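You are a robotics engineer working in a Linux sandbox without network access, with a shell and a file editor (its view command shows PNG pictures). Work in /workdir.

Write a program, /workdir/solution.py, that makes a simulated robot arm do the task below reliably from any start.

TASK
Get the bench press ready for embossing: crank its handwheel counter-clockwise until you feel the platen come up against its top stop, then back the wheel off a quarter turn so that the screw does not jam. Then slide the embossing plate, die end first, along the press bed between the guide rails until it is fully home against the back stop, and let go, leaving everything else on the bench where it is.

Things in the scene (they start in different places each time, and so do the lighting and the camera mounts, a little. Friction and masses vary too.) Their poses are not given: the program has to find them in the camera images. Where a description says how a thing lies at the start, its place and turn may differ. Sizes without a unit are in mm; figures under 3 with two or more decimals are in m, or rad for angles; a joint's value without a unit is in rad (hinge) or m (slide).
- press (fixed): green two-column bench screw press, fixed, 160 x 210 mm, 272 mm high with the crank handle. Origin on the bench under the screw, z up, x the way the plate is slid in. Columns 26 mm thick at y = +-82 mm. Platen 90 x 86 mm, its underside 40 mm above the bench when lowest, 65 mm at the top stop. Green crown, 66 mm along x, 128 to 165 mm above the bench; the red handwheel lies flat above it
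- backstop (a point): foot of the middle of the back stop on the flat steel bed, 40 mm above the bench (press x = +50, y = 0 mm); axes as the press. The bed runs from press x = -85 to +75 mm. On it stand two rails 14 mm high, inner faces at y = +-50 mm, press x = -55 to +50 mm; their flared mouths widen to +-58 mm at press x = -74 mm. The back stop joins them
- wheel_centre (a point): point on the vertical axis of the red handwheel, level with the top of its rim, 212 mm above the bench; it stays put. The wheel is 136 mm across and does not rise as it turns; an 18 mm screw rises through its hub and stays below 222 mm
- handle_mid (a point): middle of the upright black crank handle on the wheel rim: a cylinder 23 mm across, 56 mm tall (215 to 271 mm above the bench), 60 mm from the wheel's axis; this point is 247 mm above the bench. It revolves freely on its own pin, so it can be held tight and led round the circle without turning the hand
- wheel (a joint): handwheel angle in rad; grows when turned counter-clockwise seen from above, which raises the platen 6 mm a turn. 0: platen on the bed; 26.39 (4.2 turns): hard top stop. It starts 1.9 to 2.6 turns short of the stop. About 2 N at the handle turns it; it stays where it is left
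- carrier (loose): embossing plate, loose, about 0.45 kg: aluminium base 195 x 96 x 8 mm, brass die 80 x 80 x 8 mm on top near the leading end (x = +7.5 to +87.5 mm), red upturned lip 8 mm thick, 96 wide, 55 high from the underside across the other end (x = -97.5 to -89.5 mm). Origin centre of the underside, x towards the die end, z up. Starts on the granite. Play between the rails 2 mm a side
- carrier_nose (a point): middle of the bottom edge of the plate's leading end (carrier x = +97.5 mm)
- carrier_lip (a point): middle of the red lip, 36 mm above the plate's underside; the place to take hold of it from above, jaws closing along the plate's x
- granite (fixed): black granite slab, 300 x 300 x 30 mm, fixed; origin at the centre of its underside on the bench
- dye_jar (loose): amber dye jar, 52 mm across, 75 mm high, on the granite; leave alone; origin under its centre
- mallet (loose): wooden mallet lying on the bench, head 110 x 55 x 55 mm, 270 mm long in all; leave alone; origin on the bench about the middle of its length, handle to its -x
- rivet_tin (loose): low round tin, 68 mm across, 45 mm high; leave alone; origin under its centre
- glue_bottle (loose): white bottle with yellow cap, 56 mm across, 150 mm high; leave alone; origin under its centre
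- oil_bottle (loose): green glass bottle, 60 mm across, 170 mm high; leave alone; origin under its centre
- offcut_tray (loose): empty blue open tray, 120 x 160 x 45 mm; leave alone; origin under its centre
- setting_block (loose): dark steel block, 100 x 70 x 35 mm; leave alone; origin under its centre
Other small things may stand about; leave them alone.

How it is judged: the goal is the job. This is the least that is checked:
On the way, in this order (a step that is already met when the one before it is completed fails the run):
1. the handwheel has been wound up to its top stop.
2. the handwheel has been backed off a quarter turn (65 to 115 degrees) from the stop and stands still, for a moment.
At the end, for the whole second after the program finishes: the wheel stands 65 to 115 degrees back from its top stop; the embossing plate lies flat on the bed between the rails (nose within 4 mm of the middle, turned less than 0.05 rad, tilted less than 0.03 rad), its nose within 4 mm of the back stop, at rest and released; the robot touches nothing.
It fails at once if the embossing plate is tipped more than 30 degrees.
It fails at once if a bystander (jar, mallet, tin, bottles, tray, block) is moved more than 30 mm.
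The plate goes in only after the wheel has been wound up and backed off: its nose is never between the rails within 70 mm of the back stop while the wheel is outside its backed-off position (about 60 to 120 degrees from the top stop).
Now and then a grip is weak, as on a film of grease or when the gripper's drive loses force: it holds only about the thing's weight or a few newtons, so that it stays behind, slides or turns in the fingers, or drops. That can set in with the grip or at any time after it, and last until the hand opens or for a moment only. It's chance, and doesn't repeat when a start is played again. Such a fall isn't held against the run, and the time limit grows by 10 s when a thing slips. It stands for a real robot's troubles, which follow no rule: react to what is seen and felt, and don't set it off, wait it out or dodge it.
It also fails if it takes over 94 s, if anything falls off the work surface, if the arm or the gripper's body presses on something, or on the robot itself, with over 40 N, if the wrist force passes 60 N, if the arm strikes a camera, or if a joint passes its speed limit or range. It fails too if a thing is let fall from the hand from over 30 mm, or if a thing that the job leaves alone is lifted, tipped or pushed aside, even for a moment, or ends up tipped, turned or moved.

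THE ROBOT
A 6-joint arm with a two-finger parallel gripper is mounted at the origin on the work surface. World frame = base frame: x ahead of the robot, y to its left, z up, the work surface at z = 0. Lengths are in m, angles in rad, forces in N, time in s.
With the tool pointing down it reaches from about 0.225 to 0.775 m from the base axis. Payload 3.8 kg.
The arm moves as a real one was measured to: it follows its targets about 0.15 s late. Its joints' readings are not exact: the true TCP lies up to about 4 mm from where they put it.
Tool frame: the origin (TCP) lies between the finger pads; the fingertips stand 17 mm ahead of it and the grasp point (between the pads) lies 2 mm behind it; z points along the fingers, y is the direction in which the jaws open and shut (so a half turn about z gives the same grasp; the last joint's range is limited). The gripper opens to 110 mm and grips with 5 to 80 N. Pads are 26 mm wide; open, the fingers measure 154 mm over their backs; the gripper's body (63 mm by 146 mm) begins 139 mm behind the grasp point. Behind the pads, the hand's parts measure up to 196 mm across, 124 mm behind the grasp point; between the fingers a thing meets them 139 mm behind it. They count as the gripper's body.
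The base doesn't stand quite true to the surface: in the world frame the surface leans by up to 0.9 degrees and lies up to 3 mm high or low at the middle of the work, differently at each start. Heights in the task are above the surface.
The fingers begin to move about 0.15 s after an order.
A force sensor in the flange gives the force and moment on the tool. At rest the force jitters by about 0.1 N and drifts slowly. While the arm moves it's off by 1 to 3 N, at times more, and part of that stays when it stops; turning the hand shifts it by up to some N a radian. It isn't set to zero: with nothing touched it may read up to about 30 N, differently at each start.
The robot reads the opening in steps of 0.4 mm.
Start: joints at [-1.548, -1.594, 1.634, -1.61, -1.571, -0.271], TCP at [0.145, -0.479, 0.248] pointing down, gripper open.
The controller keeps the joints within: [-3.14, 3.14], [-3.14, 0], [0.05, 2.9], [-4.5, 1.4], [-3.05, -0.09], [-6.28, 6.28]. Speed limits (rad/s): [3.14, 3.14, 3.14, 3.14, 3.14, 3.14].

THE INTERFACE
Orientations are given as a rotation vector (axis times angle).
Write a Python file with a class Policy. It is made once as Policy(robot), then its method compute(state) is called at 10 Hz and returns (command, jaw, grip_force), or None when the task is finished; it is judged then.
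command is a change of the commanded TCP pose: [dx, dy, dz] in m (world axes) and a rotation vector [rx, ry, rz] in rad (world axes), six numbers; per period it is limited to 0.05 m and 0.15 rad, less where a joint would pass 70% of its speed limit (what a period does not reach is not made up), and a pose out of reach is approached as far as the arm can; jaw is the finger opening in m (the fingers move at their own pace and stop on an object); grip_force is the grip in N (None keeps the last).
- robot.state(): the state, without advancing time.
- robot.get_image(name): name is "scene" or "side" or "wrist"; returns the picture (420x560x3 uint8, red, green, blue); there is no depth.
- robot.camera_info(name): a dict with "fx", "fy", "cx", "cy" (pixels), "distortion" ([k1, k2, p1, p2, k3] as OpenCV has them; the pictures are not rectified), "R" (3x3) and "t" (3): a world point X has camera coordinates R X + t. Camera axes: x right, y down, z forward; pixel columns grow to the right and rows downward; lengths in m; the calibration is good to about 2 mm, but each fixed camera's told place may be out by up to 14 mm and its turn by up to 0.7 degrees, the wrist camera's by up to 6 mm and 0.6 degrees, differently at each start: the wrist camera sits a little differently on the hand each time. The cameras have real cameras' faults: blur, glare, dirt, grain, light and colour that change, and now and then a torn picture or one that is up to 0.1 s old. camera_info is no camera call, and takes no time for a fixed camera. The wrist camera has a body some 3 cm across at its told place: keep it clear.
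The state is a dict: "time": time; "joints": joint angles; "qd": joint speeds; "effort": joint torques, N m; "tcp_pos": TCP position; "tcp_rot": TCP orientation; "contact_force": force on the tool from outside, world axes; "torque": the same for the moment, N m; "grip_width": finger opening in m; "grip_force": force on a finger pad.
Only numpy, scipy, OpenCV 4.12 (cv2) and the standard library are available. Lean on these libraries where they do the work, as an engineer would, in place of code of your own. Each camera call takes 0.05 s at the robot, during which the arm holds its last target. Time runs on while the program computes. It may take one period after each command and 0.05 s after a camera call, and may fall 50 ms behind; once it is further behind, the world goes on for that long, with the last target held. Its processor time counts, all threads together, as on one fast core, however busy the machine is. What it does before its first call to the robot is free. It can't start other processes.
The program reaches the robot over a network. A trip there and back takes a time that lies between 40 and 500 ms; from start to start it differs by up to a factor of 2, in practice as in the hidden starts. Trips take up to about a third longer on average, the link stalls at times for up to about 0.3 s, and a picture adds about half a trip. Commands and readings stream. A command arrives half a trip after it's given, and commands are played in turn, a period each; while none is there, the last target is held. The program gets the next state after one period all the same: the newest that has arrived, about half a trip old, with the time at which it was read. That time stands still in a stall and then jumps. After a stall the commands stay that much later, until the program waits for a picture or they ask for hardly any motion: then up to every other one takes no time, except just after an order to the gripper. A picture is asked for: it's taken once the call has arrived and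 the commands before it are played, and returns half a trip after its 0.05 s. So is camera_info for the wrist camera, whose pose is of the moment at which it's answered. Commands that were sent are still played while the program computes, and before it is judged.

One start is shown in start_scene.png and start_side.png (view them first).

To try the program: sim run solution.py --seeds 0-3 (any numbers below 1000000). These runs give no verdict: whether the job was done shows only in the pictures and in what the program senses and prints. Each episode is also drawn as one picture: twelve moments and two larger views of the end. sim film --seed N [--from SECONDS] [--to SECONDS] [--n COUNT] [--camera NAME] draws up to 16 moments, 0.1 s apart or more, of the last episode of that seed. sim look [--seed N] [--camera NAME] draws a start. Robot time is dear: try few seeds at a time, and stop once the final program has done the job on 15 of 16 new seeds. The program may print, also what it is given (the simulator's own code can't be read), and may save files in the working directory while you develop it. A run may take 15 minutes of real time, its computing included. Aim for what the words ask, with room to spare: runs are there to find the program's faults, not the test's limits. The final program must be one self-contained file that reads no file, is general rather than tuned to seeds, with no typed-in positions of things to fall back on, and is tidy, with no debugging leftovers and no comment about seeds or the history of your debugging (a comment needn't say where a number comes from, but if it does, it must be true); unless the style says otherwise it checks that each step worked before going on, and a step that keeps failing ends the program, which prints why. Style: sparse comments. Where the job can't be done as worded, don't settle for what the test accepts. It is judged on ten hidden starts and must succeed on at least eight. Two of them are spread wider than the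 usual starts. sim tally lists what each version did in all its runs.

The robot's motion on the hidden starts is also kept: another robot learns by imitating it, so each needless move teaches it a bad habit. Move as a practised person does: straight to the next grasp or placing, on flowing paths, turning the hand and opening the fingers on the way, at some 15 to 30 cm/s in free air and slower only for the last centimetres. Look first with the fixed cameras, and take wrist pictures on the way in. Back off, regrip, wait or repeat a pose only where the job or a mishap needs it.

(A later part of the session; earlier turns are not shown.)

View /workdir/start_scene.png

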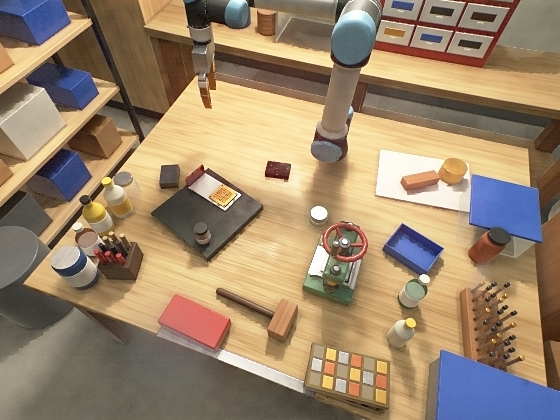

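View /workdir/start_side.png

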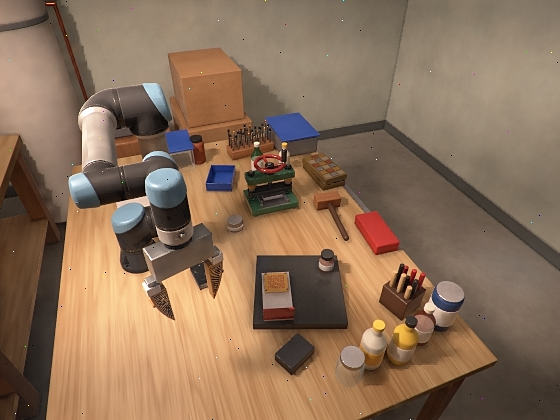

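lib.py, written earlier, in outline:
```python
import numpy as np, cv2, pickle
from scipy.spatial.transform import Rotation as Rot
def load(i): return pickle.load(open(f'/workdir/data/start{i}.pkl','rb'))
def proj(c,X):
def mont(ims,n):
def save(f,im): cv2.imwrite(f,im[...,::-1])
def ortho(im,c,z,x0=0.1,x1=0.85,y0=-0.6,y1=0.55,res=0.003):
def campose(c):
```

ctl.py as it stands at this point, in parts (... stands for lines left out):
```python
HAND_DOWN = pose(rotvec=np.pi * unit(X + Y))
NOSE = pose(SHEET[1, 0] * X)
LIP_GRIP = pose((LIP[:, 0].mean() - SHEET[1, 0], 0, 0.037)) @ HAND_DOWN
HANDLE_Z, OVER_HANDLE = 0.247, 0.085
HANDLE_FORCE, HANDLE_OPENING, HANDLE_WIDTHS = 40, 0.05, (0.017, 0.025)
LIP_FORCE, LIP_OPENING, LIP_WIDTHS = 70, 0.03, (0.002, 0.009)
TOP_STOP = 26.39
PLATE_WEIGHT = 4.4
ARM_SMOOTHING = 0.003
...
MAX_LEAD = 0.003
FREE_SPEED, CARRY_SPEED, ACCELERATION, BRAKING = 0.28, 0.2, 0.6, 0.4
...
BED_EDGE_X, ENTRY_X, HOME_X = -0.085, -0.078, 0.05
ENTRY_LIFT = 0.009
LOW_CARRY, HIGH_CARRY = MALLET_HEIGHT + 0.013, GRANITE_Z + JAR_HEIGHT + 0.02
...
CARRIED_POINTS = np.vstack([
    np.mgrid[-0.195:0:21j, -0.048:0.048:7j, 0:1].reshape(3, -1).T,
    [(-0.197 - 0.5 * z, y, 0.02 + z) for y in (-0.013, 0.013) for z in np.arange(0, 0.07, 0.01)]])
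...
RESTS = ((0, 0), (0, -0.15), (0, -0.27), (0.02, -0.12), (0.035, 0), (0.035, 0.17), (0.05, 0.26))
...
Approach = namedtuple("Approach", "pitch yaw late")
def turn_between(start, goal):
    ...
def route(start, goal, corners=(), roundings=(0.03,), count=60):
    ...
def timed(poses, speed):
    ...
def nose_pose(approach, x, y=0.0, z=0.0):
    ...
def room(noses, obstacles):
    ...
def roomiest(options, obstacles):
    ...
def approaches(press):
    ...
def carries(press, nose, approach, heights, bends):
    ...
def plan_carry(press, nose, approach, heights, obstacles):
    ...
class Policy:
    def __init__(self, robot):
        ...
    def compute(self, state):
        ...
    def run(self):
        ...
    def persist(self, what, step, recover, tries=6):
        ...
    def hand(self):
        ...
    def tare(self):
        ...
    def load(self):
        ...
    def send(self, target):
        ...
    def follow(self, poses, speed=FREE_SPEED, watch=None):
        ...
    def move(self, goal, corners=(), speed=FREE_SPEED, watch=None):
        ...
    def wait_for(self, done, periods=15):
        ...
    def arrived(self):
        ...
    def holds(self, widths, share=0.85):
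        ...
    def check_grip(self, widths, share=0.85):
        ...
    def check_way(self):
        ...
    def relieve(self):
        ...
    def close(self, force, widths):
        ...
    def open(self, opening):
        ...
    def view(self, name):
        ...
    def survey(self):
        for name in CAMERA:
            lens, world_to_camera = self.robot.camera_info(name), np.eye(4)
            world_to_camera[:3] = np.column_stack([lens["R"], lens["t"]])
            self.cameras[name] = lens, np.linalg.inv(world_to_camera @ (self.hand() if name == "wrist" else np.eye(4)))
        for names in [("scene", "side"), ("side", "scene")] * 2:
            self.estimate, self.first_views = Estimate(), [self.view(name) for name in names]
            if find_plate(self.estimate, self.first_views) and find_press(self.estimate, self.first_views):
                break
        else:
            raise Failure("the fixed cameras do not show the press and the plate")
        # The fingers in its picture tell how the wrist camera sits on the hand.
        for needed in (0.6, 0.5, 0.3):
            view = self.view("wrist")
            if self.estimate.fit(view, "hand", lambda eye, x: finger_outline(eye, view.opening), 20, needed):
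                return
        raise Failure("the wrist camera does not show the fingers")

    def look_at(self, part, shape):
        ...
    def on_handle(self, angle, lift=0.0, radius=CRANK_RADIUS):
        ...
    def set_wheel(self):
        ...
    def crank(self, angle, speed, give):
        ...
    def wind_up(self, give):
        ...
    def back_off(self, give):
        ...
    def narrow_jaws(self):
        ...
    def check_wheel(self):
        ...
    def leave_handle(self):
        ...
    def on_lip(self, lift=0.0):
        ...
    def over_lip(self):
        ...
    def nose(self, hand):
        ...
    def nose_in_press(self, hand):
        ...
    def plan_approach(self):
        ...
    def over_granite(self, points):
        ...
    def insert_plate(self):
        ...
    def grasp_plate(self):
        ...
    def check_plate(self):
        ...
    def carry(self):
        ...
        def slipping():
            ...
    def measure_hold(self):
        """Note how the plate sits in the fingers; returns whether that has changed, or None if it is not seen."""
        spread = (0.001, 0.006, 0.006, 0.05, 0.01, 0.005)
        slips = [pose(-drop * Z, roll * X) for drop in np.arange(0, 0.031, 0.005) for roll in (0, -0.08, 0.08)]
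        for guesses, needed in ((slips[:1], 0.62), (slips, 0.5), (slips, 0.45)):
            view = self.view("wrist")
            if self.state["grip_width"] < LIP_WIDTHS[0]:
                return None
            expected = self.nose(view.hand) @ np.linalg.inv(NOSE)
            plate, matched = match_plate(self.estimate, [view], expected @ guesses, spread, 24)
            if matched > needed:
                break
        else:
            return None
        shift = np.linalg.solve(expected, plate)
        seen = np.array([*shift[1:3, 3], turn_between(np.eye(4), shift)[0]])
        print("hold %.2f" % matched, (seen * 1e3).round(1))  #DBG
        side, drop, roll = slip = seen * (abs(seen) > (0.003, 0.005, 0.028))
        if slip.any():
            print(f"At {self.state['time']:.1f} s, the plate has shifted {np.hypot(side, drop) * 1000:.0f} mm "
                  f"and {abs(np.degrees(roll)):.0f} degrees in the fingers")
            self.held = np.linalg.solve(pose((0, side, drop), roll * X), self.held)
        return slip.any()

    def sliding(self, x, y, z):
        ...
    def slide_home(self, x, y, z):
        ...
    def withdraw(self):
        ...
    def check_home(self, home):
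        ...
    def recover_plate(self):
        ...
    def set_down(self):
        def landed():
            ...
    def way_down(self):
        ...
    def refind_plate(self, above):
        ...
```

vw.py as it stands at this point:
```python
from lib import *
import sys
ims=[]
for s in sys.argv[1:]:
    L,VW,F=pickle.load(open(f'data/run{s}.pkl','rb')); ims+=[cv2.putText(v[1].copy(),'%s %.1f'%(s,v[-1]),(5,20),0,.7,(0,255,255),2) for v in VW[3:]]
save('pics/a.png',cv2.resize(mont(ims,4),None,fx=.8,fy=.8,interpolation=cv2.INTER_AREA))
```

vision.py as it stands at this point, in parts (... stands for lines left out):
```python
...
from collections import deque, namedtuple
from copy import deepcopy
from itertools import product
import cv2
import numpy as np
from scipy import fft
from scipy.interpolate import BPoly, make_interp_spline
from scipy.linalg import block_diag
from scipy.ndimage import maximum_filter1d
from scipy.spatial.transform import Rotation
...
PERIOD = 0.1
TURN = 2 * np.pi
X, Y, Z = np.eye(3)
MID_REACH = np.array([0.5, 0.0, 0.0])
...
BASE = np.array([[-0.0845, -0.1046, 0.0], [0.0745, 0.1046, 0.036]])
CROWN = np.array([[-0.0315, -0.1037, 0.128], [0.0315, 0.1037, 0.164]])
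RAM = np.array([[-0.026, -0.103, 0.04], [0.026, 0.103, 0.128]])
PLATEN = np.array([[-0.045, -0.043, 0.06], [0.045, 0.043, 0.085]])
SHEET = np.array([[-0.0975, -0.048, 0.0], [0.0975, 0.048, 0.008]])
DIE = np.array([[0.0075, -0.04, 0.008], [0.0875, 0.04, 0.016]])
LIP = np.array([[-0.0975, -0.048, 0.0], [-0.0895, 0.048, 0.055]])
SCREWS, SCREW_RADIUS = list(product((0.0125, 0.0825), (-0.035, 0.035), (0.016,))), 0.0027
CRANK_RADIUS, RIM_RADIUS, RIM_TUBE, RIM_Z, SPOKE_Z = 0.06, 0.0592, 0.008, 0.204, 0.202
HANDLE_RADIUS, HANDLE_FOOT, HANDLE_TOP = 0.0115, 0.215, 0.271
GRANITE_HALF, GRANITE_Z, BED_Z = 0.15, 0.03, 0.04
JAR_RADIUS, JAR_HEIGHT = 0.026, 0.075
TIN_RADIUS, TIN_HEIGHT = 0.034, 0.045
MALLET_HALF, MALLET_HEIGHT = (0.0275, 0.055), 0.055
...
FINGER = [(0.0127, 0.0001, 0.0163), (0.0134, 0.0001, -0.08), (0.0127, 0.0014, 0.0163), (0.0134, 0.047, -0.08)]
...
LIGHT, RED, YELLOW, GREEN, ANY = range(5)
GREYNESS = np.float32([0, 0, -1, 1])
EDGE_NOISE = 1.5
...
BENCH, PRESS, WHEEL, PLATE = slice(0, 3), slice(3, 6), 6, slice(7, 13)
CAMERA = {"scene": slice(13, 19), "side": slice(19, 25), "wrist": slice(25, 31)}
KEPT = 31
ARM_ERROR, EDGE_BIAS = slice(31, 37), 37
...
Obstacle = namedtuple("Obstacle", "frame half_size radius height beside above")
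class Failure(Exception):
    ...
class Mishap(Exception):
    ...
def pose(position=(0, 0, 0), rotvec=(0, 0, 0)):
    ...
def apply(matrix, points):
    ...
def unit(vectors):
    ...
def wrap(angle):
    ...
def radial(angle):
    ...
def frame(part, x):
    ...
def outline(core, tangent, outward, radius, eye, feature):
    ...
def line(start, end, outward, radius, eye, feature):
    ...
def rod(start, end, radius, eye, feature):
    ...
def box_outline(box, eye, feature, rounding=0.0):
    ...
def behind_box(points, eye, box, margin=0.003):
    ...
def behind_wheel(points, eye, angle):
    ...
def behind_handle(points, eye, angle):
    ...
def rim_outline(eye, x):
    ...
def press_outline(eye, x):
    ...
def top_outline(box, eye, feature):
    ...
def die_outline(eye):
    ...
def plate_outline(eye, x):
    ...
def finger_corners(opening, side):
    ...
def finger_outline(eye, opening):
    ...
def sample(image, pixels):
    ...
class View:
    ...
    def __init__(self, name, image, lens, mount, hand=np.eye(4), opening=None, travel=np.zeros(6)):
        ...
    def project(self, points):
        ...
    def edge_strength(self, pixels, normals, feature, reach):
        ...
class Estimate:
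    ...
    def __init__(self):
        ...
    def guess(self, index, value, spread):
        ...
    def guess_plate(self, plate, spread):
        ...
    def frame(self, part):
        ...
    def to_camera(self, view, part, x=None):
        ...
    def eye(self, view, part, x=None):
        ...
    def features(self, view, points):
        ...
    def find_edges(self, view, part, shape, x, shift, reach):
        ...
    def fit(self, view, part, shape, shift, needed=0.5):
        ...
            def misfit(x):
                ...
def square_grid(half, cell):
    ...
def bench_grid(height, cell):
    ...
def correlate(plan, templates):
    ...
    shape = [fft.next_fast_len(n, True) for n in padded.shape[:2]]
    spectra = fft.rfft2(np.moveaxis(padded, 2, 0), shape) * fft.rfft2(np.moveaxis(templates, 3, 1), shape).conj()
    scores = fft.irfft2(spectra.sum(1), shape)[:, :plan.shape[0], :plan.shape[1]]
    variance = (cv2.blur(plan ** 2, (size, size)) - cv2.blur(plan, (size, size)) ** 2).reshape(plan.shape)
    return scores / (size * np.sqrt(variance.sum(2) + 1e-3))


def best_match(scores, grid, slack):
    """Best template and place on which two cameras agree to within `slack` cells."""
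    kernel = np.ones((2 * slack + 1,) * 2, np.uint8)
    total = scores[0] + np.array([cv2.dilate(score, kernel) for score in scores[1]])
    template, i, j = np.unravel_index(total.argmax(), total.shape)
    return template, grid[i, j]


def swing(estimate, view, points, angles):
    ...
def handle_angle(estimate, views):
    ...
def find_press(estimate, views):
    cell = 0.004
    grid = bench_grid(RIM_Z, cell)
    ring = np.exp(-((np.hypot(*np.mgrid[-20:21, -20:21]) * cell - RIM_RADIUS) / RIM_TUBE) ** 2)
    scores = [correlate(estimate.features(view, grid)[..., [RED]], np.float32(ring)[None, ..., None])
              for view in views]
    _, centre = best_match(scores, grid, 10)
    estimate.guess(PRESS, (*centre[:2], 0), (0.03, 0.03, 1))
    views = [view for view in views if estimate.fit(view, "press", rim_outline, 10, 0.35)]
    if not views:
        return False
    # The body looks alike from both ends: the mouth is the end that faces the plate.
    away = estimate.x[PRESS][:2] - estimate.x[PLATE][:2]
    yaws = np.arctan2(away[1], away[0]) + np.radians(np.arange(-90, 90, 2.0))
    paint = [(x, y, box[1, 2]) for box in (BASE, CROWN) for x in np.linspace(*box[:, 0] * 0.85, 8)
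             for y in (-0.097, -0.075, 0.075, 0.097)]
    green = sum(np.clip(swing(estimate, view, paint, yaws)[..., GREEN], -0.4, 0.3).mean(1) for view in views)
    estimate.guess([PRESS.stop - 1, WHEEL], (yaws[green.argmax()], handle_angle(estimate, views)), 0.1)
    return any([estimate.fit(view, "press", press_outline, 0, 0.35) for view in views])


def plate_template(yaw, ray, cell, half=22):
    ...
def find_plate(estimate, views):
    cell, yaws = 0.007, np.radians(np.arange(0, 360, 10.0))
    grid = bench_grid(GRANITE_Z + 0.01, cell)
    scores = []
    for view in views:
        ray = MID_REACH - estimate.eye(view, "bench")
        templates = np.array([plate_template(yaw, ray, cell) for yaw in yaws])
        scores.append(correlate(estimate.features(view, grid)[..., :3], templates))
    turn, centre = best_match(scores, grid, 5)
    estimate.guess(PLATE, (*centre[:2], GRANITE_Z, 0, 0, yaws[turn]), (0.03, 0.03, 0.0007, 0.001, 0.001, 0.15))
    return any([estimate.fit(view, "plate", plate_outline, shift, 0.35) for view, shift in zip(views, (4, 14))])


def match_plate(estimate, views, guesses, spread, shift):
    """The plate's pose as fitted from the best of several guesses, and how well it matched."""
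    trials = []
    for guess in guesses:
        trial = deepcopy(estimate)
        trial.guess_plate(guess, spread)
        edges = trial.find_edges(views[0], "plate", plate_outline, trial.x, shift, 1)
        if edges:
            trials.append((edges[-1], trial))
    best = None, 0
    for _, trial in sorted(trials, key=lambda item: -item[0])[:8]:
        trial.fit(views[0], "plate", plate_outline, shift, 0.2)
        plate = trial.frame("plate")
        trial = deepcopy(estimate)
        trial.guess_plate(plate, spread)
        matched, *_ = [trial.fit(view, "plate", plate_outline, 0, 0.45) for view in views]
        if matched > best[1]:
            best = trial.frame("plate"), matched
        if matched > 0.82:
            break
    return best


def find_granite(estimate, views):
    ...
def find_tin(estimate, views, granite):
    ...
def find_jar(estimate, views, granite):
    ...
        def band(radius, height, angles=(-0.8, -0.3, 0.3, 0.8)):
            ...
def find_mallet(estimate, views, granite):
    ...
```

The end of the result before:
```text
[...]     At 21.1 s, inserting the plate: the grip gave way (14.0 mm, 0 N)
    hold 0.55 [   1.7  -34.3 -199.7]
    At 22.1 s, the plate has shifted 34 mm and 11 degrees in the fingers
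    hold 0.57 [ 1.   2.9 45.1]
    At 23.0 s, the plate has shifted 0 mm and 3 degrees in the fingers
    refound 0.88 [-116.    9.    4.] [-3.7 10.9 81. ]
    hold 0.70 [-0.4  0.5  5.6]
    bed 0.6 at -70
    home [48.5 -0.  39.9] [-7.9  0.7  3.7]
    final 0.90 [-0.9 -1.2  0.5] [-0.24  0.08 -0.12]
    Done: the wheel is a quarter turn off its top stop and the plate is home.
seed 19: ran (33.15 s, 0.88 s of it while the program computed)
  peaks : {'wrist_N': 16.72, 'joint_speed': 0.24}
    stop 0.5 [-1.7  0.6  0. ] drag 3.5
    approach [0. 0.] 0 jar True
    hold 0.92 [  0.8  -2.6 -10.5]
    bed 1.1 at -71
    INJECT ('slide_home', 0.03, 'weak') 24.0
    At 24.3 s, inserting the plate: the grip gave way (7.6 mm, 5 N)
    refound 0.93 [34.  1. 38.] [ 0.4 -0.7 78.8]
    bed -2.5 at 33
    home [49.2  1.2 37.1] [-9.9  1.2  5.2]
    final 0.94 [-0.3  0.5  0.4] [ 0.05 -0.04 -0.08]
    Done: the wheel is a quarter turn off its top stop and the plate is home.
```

```bash
cd /workdir; python3 - <<'E'
s=open('ctl.py').read()
a='''            if self.state["grip_width"] < LIP_WIDTHS[0]:
                return None'''
assert a in s
s=s.replace(a,'''            if not self.holds(LIP_WIDTHS):
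                return None''').replace("(slips, 0.5), (slips, 0.45)","(slips, 0.58), (slips, 0.48)")
s=s.replace("or None if it is not seen.","or None if that is unknown.")
open('ctl.py','w').write(s)
E
cat > chk.py <<'E'
from lib import *
import vision as V, sys
np.set_printoptions(precision=1,suppress=True)
A=[]
for s in sys.argv[1:]:
    L,VW,F=pickle.load(open(f'data/run{s}.pkl','rb')); e=V.Estimate(); e.x=[l for l in L if 'insert' in l[0]][0][4].copy(); e.cov*=1e-3
    vs=[V.View(*v[:-1]) for v in VW[:2]]; end=V.View(*VW[-2][:-1]); g=V.find_granite(e,vs); o=[]
    for f in (V.find_jar,V.find_tin,V.find_mallet):
        b=f(e,vs,g)
        if not b: o.append('-'); continue
        u,v=vs[0].project(V.apply(e.to_camera(vs[0],'bench'),b.frame[:3,3]+[0,0,b.height/2])).round().astype(int); k=10
        m=cv2.matchTemplate(cv2.resize(end.colour[v-k-4:v+k+4,u-k-4:u+k+4],None,fx=6,fy=6),cv2.resize(vs[0].colour[v-k:v+k,u-k:u+k],None,fx=6,fy=6),cv2.TM_CCOEFF_NORMED)
        _,mx,_,p=cv2.minMaxLoc(m); o.append('%.1fmm(%.2f)'%(np.hypot(p[0]-24,p[1]-24)/6*3.5,mx))
    e.guess(6,V.handle_angle(e,[end]),.1); e.fit(end,'press',V.press_outline,0,.3)
    q=[round(float(f[3][-1]),2) for f in F[:9] if f[3]]
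    print(s,*o,'wheel back %.0f'%np.degrees(V.wrap(26.39+e.x[5]-e.x[6])),'jar %.2f %.2f'%e.js,q)
    A.append(cv2.putText(VW[-3][1][30:300,:330].copy(),s,(5,20),0,.7,(0,255,255),2))
save('pics/a.png',mont(A,6))
E
python3 chk.py $(seq 0 3) 5 6 $(seq 8 22)
```

View /workdir/pics/a.png

```text
0 2.5mm(0.81) 4.6mm(0.35) 1.2mm(0.98) wheel back 90 jar 0.99 0.68 [0.91, 0.74, 0.72, 0.82, 0.77, 0.72, 0.89, 0.65, 0.76]
1 0.6mm(0.98) 19.8mm(0.24) 6.0mm(0.81) wheel back 86 jar 0.94 0.54 [0.76, 0.89, 0.68, 0.73, 0.67, 0.7, 0.92, 0.75, 0.87]
2 0.0mm(1.00) 0.6mm(0.19) 0.6mm(1.00) wheel back 96 jar 0.90 0.67 [0.85, 0.77, 0.69, 0.85, 0.63, 0.69, 0.91, 0.78, 0.65]
3 0.0mm(1.00) 1.2mm(0.08) 0.6mm(0.98) wheel back 95 jar 0.92 0.69 [0.69, 0.73, 0.74, 0.82, 0.6, 0.72, 0.88, 0.75, 0.62]
5 10.1mm(0.53) 19.8mm(0.62) 10.5mm(0.11) wheel back -19 jar 0.98 0.73 [0.84, 0.71, 0.76, 0.78, 0.71, 0.67, 0.93, 0.8, 0.69]
6 14.4mm(0.19) 19.4mm(0.51) 14.2mm(0.16) wheel back 33 jar 0.91 0.47 [0.86, 0.81, 0.76, 0.71, 0.76, 0.69, 0.99, 0.77, 0.66]
8 0.0mm(1.00) 19.8mm(-0.19) 0.0mm(1.00) wheel back 94 jar 0.93 0.48 [0.7, 0.69, 0.84, 0.86, 0.78, 0.76, 0.77, 0.75, 0.75]
9 1.3mm(0.85) 14.0mm(0.23) 0.0mm(1.00) wheel back 88 jar 1.00 0.47 [0.86, 0.66, 0.73, 0.58, 0.66, 0.62, 1.0, 0.78, 0.66]
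10 0.6mm(0.99) 14.4mm(0.53) 1.3mm(0.93) wheel back 88 jar 0.96 0.60 [0.82, 0.67, 0.68, 0.79, 0.65, 0.76, 0.86, 0.78, 0.65]
11 0.6mm(0.92) 11.3mm(0.36) 2.1mm(0.76) wheel back 88 jar 0.91 0.50 [0.83, 0.68, 0.63, 0.8, 0.68, 0.68, 0.99, 0.79, 0.72]
12 0.0mm(0.99) 12.0mm(0.24) 0.0mm(1.00) wheel back 87 jar 0.96 0.54 [0.81, 0.72, 0.8, 0.71, 0.74, 0.69, 0.84, 0.78, 0.77]
13 0.0mm(0.99) 19.8mm(0.06) 0.0mm(1.00) wheel back 93 jar 0.97 0.61 [0.83, 0.76, 0.85, 0.58, 0.71, 0.55, 0.7, 0.77, 0.71]
14 4.6mm(0.09) 19.8mm(0.09) 19.8mm(0.04) wheel back -1 jar 0.99 0.57 [0.79, 0.78, 0.77, 0.82, 0.74, 0.74, 0.75, 0.81, 0.72]
15 16.2mm(0.15) 18.6mm(-0.15) 16.0mm(0.13) wheel back 2 jar 0.96 0.47 [0.82, 0.74, 0.77, 0.92, 0.69, 0.84, 0.81, 0.79, 0.72]
16 0.6mm(0.99) 14.0mm(0.07) 0.0mm(1.00) wheel back 88 jar 0.83 0.51 [0.7, 0.76, 0.76, 0.81, 0.76, 0.75, 0.87, 0.82, 0.79]
17 0.0mm(0.89) 9.2mm(0.16) 0.0mm(0.99) wheel back 82 jar 0.98 0.52 [0.78, 0.75, 0.87, 0.69, 0.73, 0.64, 0.89, 0.75, 0.73]
18 0.0mm(0.94) 4.7mm(0.67) 3.7mm(0.83) wheel back 88 jar 0.94 0.49 [0.69, 0.79, 0.67, 0.81, 0.64, 0.71, 0.99, 0.77, 0.72]
19 0.0mm(0.98) 16.7mm(0.35) 0.0mm(0.99) wheel back 89 jar 0.96 0.61 [0.78, 0.68, 0.8, 0.83, 0.79, 0.71, 0.91, 0.77, 0.74]
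20 19.8mm(-0.43) 17.8mm(0.02) 14.0mm(0.05) wheel back 15 jar 0.93 0.55 [0.72, 0.69, 0.64, 0.89, 0.6, 0.73, 0.83, 0.76, 0.68]
21 19.8mm(0.32) 16.5mm(0.21) 9.4mm(0.19) wheel back 24 jar 0.91 0.50 [0.8, 0.78, 0.75, 0.75, 0.69, 0.73, 0.82, 0.73, 0.72]
22 19.8mm(-0.22) 17.9mm(0.42) 16.8mm(0.02) wheel back 62 jar 0.93 0.64 [0.75, 0.73, 0.73, 0.81, 0.68, 0.73, 0.86, 0.77, 0.68]
```

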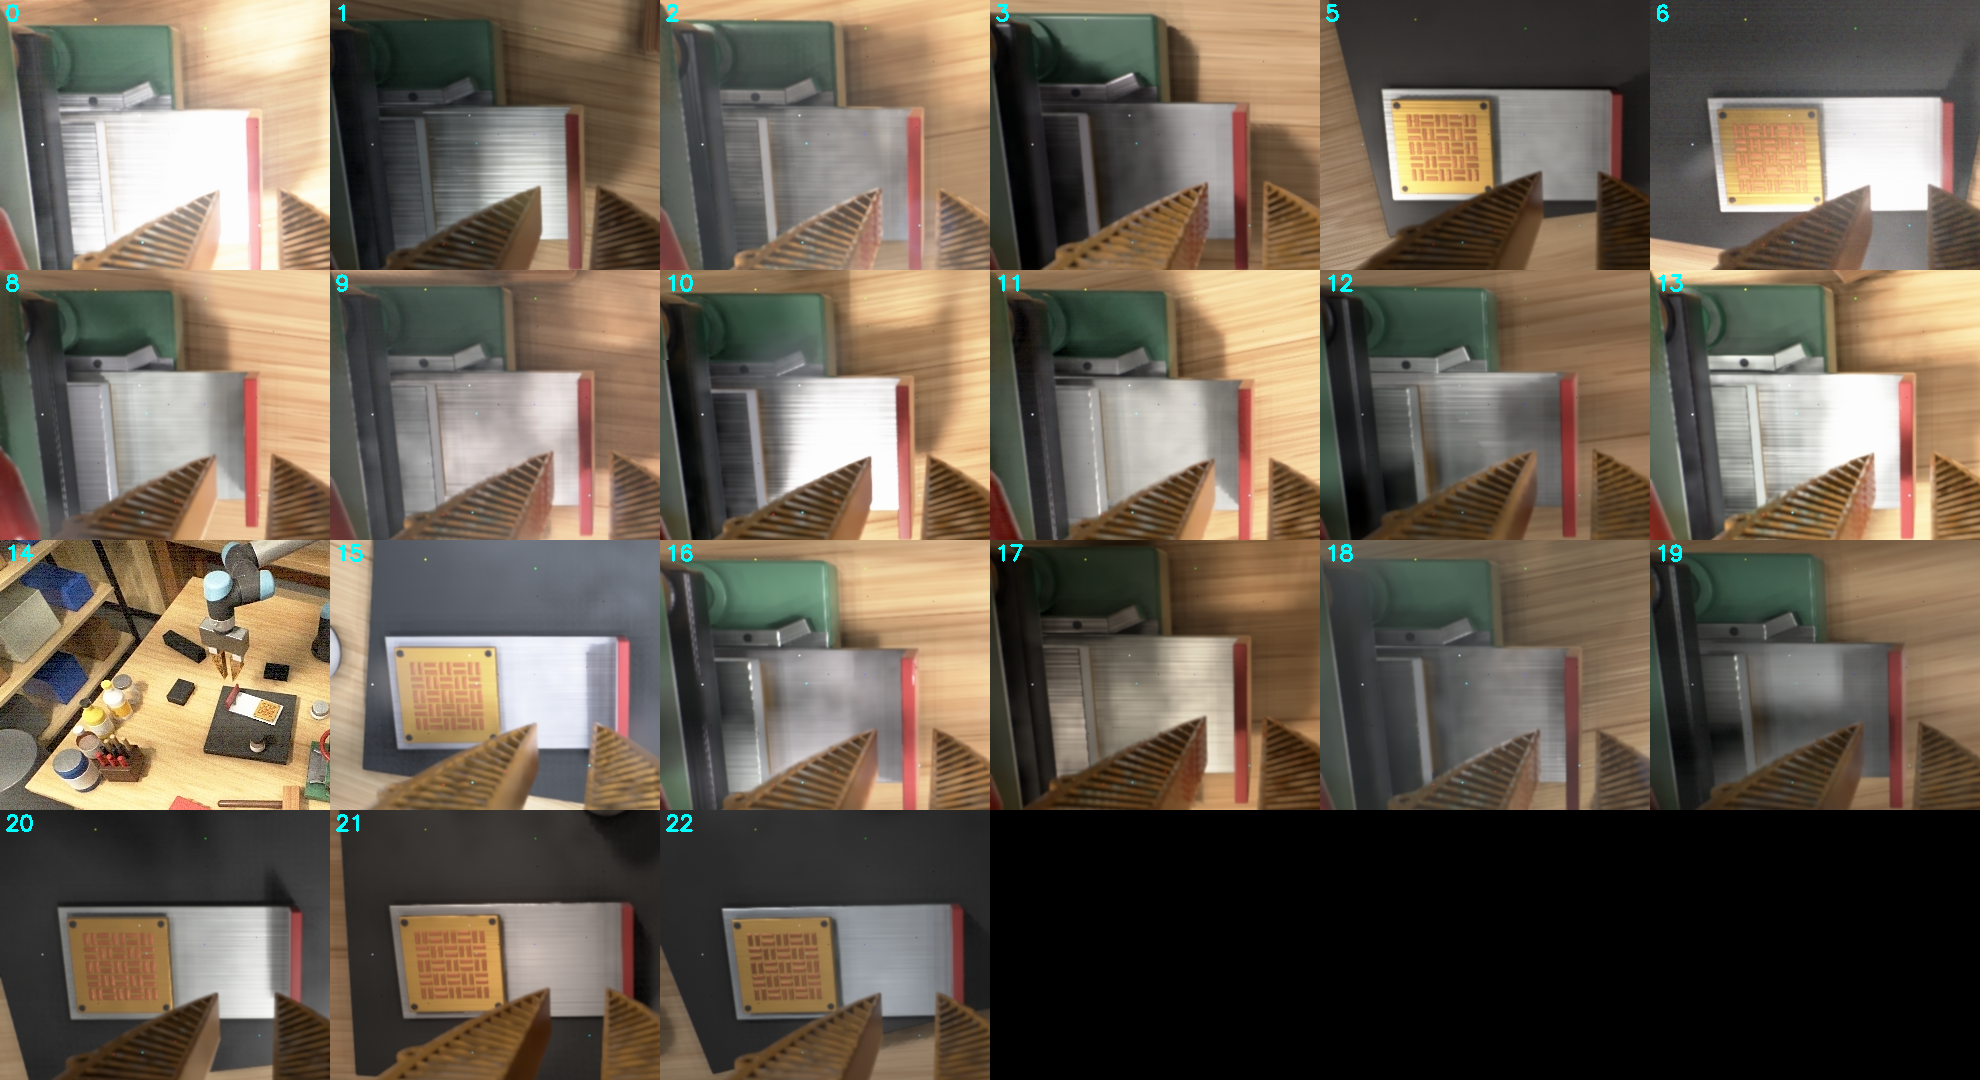

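```bash
cd /workdir; python3 - <<'E'
s=open('vision.py').read()
def between(a,b,new):
    global s
    i=s.index(a); j=s.index(b,i) if b else len(s); s=s[:i]+new+s[j:]
def rep(a,b):
    global s
    assert a in s,a
    s=s.replace(a,b)
between("def best_match","def swing",'''def best_matches(scores, grid, slack):
    """Templates and places on which two cameras agree to within `slack` cells, best first."""
    kernel = np.ones((2 * slack + 1,) * 2, np.uint8)
    total = scores[0] + 0.6 * np.array([cv2.dilate(score, kernel) for score in scores[1]])
    for _ in range(6):
        template, i, j = np.unravel_index(total.argmax(), total.shape)
        yield template, grid[i, j]
        total[:, np.linalg.norm(grid - grid[i, j], axis=2) < 0.05] = -1


def fit_all(estimate, views, part, shape, shifts):
    """The views that show the outline; none unless the first does."""
    if not estimate.fit(views[0], part, shape, shifts[0]):
        return []
    return views[:1] + [view for view in views[1:] if estimate.fit(view, part, shape, shifts[1])]


''')
between("    _, centre = best_match","    # The body",'''    for _, centre in best_matches(scores, grid, 10):
        estimate.guess(PRESS, (*centre[:2], 0), (0.03, 0.03, 1))
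        showing = fit_all(estimate, views, "press", rim_outline, (2, 10))
        if showing:
            break
    else:
        return []
''')
rep('''.mean(1) for view in views)
    estimate.guess([PRESS.stop - 1, WHEEL], (yaws[green.argmax()], handle_angle(estimate, views)), 0.1)
    return any([estimate.fit(view, "press", press_outline, 0, 0.35) for view in views])''','''.mean(1) for view in showing)
    estimate.guess([PRESS.stop - 1, WHEEL], (yaws[green.argmax()], handle_angle(estimate, showing)), 0.1)
    return fit_all(estimate, showing, "press", press_outline, (0, 0))''')
between("    turn, centre = best_match","def match_plate",'''    for turn, centre in best_matches(scores, grid, 5):
        estimate.guess(PLATE, (*centre[:2], GRANITE_Z, 0, 0, yaws[turn]), (0.03, 0.03, 0.0007, 0.001, 0.001, 0.15))
        showing = fit_all(estimate, views, "plate", plate_outline, (4, 14))
        if showing:
            break
    return showing


''')
open('vision.py','w').write(s)
s=open('ctl.py').read()
between('        for names in [("scene"','        else:\n            raise Failure("the fixed','''        for needed, names in product((2, 1), (("scene", "side"), ("side", "scene"))):
            self.estimate, self.first_views = Estimate(), [self.view(name) for name in names]
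            if all(len(find(self.estimate, self.first_views)) >= needed for find in (find_plate, find_press)):
                break
''')
open('ctl.py','w').write(s)
E
cat > m7.py <<'E'
from lib import *
import vision as V
np.set_printoptions(precision=0,suppress=True,linewidth=200)
for i in range(24):
    d=load(i); mk=lambda n,im: V.View(n,im,d[n+'_info'],campose(d[n+'_info']))
    def go(vs):
        e=V.Estimate(); a=len(V.find_plate(e,vs)); b=a and len(V.find_press(e,vs)); return e,a,b
    a,b=mk('scene',d['scene'][1]),mk('side',d['side'][1]); e0,*n=go([a,b]); o=[n]
    im=d['side'][1].copy(); u,v=b.project(V.apply(e0.to_camera(b,'plate'),[0,0,0])).astype(int); im[v-40:v+40,u-40:u+40]=im[225:305,145:225].copy(); c=mk('side',im)
    for vs in ([b,a],[a,c],[c,a]):
        e,*n=go(vs); df=e.x-e0.x; o.append((n,int(np.hypot(*df[7:9])*1e3),int(np.hypot(*df[3:5])*1e3),int(np.degrees(abs(V.wrap(df[[5,6,12]])).max()))))
    print(i,*o)
E
OPENBLAS_NUM_THREADS=1 python3 m7.py
cat > chk2.py <<'E'
from lib import *
import vision as V, sys
A=[]
for s in sys.argv[1:]:
    L,VW,F=pickle.load(open(f'data/run{s}.pkl','rb')); 
    for a,b,(x,y) in ((0,-2,(170,160)),(1,-1,(190,140))):
        g=[cv2.cvtColor(VW[k][1][y:y+190,x:x+200],cv2.COLOR_RGB2GRAY).astype(np.float32) for k in(a,b)]; g=[(k*130/np.median(k)).clip(0,255) for k in g]
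        A.append(cv2.putText(cv2.resize(np.dstack([g[0],g[1],g[1]]).astype(np.uint8),None,fx=1.6,fy=1.6),s,(5,20),0,.7,(255,255,0),2))
save('pics/a.png',mont(A,6))
E
python3 chk2.py 0 1 2 3 8 9 10 11 12 13 16 17 18 19
```

View /workdir/pics/a.png

```text
0 [2, 2] ([2, 2], 0, 1, 0) ([1, 2], 8, 6, 0) ([0, 0], 314, 584, 175)
1 [2, 2] ([2, 2], 2, 1, 0) ([0, 0], 286, 605, 104) ([0, 0], 272, 605, 104)
2 [2, 2] ([2, 2], 0, 0, 2) ([1, 2], 2, 1, 0) ([0, 0], 246, 569, 80)
3 [2, 2] ([2, 2], 1, 2, 0) ([0, 0], 533, 553, 93) ([0, 0], 556, 553, 171)
4 [2, 2] ([2, 2], 1, 1, 1) ([1, 2], 10, 6, 0) ([0, 0], 271, 590, 133)
5 [2, 2] ([2, 2], 0, 1, 0) ([1, 2], 5, 2, 0) ([0, 0], 368, 609, 143)
6 [2, 2] ([2, 2], 0, 0, 0) ([1, 2], 8, 3, 0) ([0, 0], 490, 600, 172)
7 [2, 2] ([2, 2], 1, 0, 0) ([1, 2], 6, 4, 0) ([0, 0], 680, 596, 172)
8 [2, 2] ([2, 2], 2, 1, 2) ([0, 0], 328, 591, 137) ([0, 0], 596, 591, 152)
9 [2, 2] ([2, 2], 2, 1, 0) ([0, 0], 312, 603, 172) ([0, 0], 769, 603, 97)
10 [2, 2] ([2, 2], 0, 0, 0) ([0, 0], 360, 618, 105) ([0, 0], 381, 618, 135)
11 [2, 2] ([2, 2], 0, 0, 1) ([1, 2], 6, 4, 0) ([0, 0], 503, 556, 105)
12 [2, 2] ([2, 2], 2, 2, 0) ([1, 2], 6, 3, 0) ([0, 0], 558, 581, 99)
13 [2, 2] ([2, 2], 1, 0, 0) ([1, 2], 4, 3, 0) ([0, 0], 695, 623, 125)
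14 [2, 2] ([2, 2], 1, 1, 0) ([1, 2], 7, 4, 0) ([0, 0], 314, 604, 144)
15 [2, 2] ([2, 2], 0, 0, 0) ([0, 0], 332, 606, 98) ([0, 0], 302, 606, 118)
16 [2, 2] ([2, 2], 0, 0, 0) ([0, 0], 813, 596, 160) ([0, 0], 781, 596, 160)
17 [2, 2] ([2, 2], 0, 0, 0) ([1, 2], 12, 4, 0) ([0, 0], 550, 571, 100)
18 [2, 2] ([2, 2], 1, 1, 0) ([0, 0], 187, 591, 175) ([0, 0], 304, 591, 150)
19 [2, 2] ([2, 2], 0, 1, 0) ([1, 2], 7, 4, 0) ([0, 0], 698, 584, 159)
20 [2, 2] ([2, 2], 2, 2, 0) ([1, 2], 11, 6, 0) ([0, 0], 466, 575, 166)
21 [2, 2] ([2, 2], 1, 1, 4) ([0, 0], 373, 611, 128) ([0, 0], 619, 611, 178)
22 [2, 2] ([2, 2], 1, 1, 2) ([0, 0], 400, 562, 123) ([0, 0], 513, 562, 176)
23 [2, 2] ([2, 2], 1, 1, 0) ([0, 0], 372, 595, 121) ([1, 2], 419, 4, 4)
```

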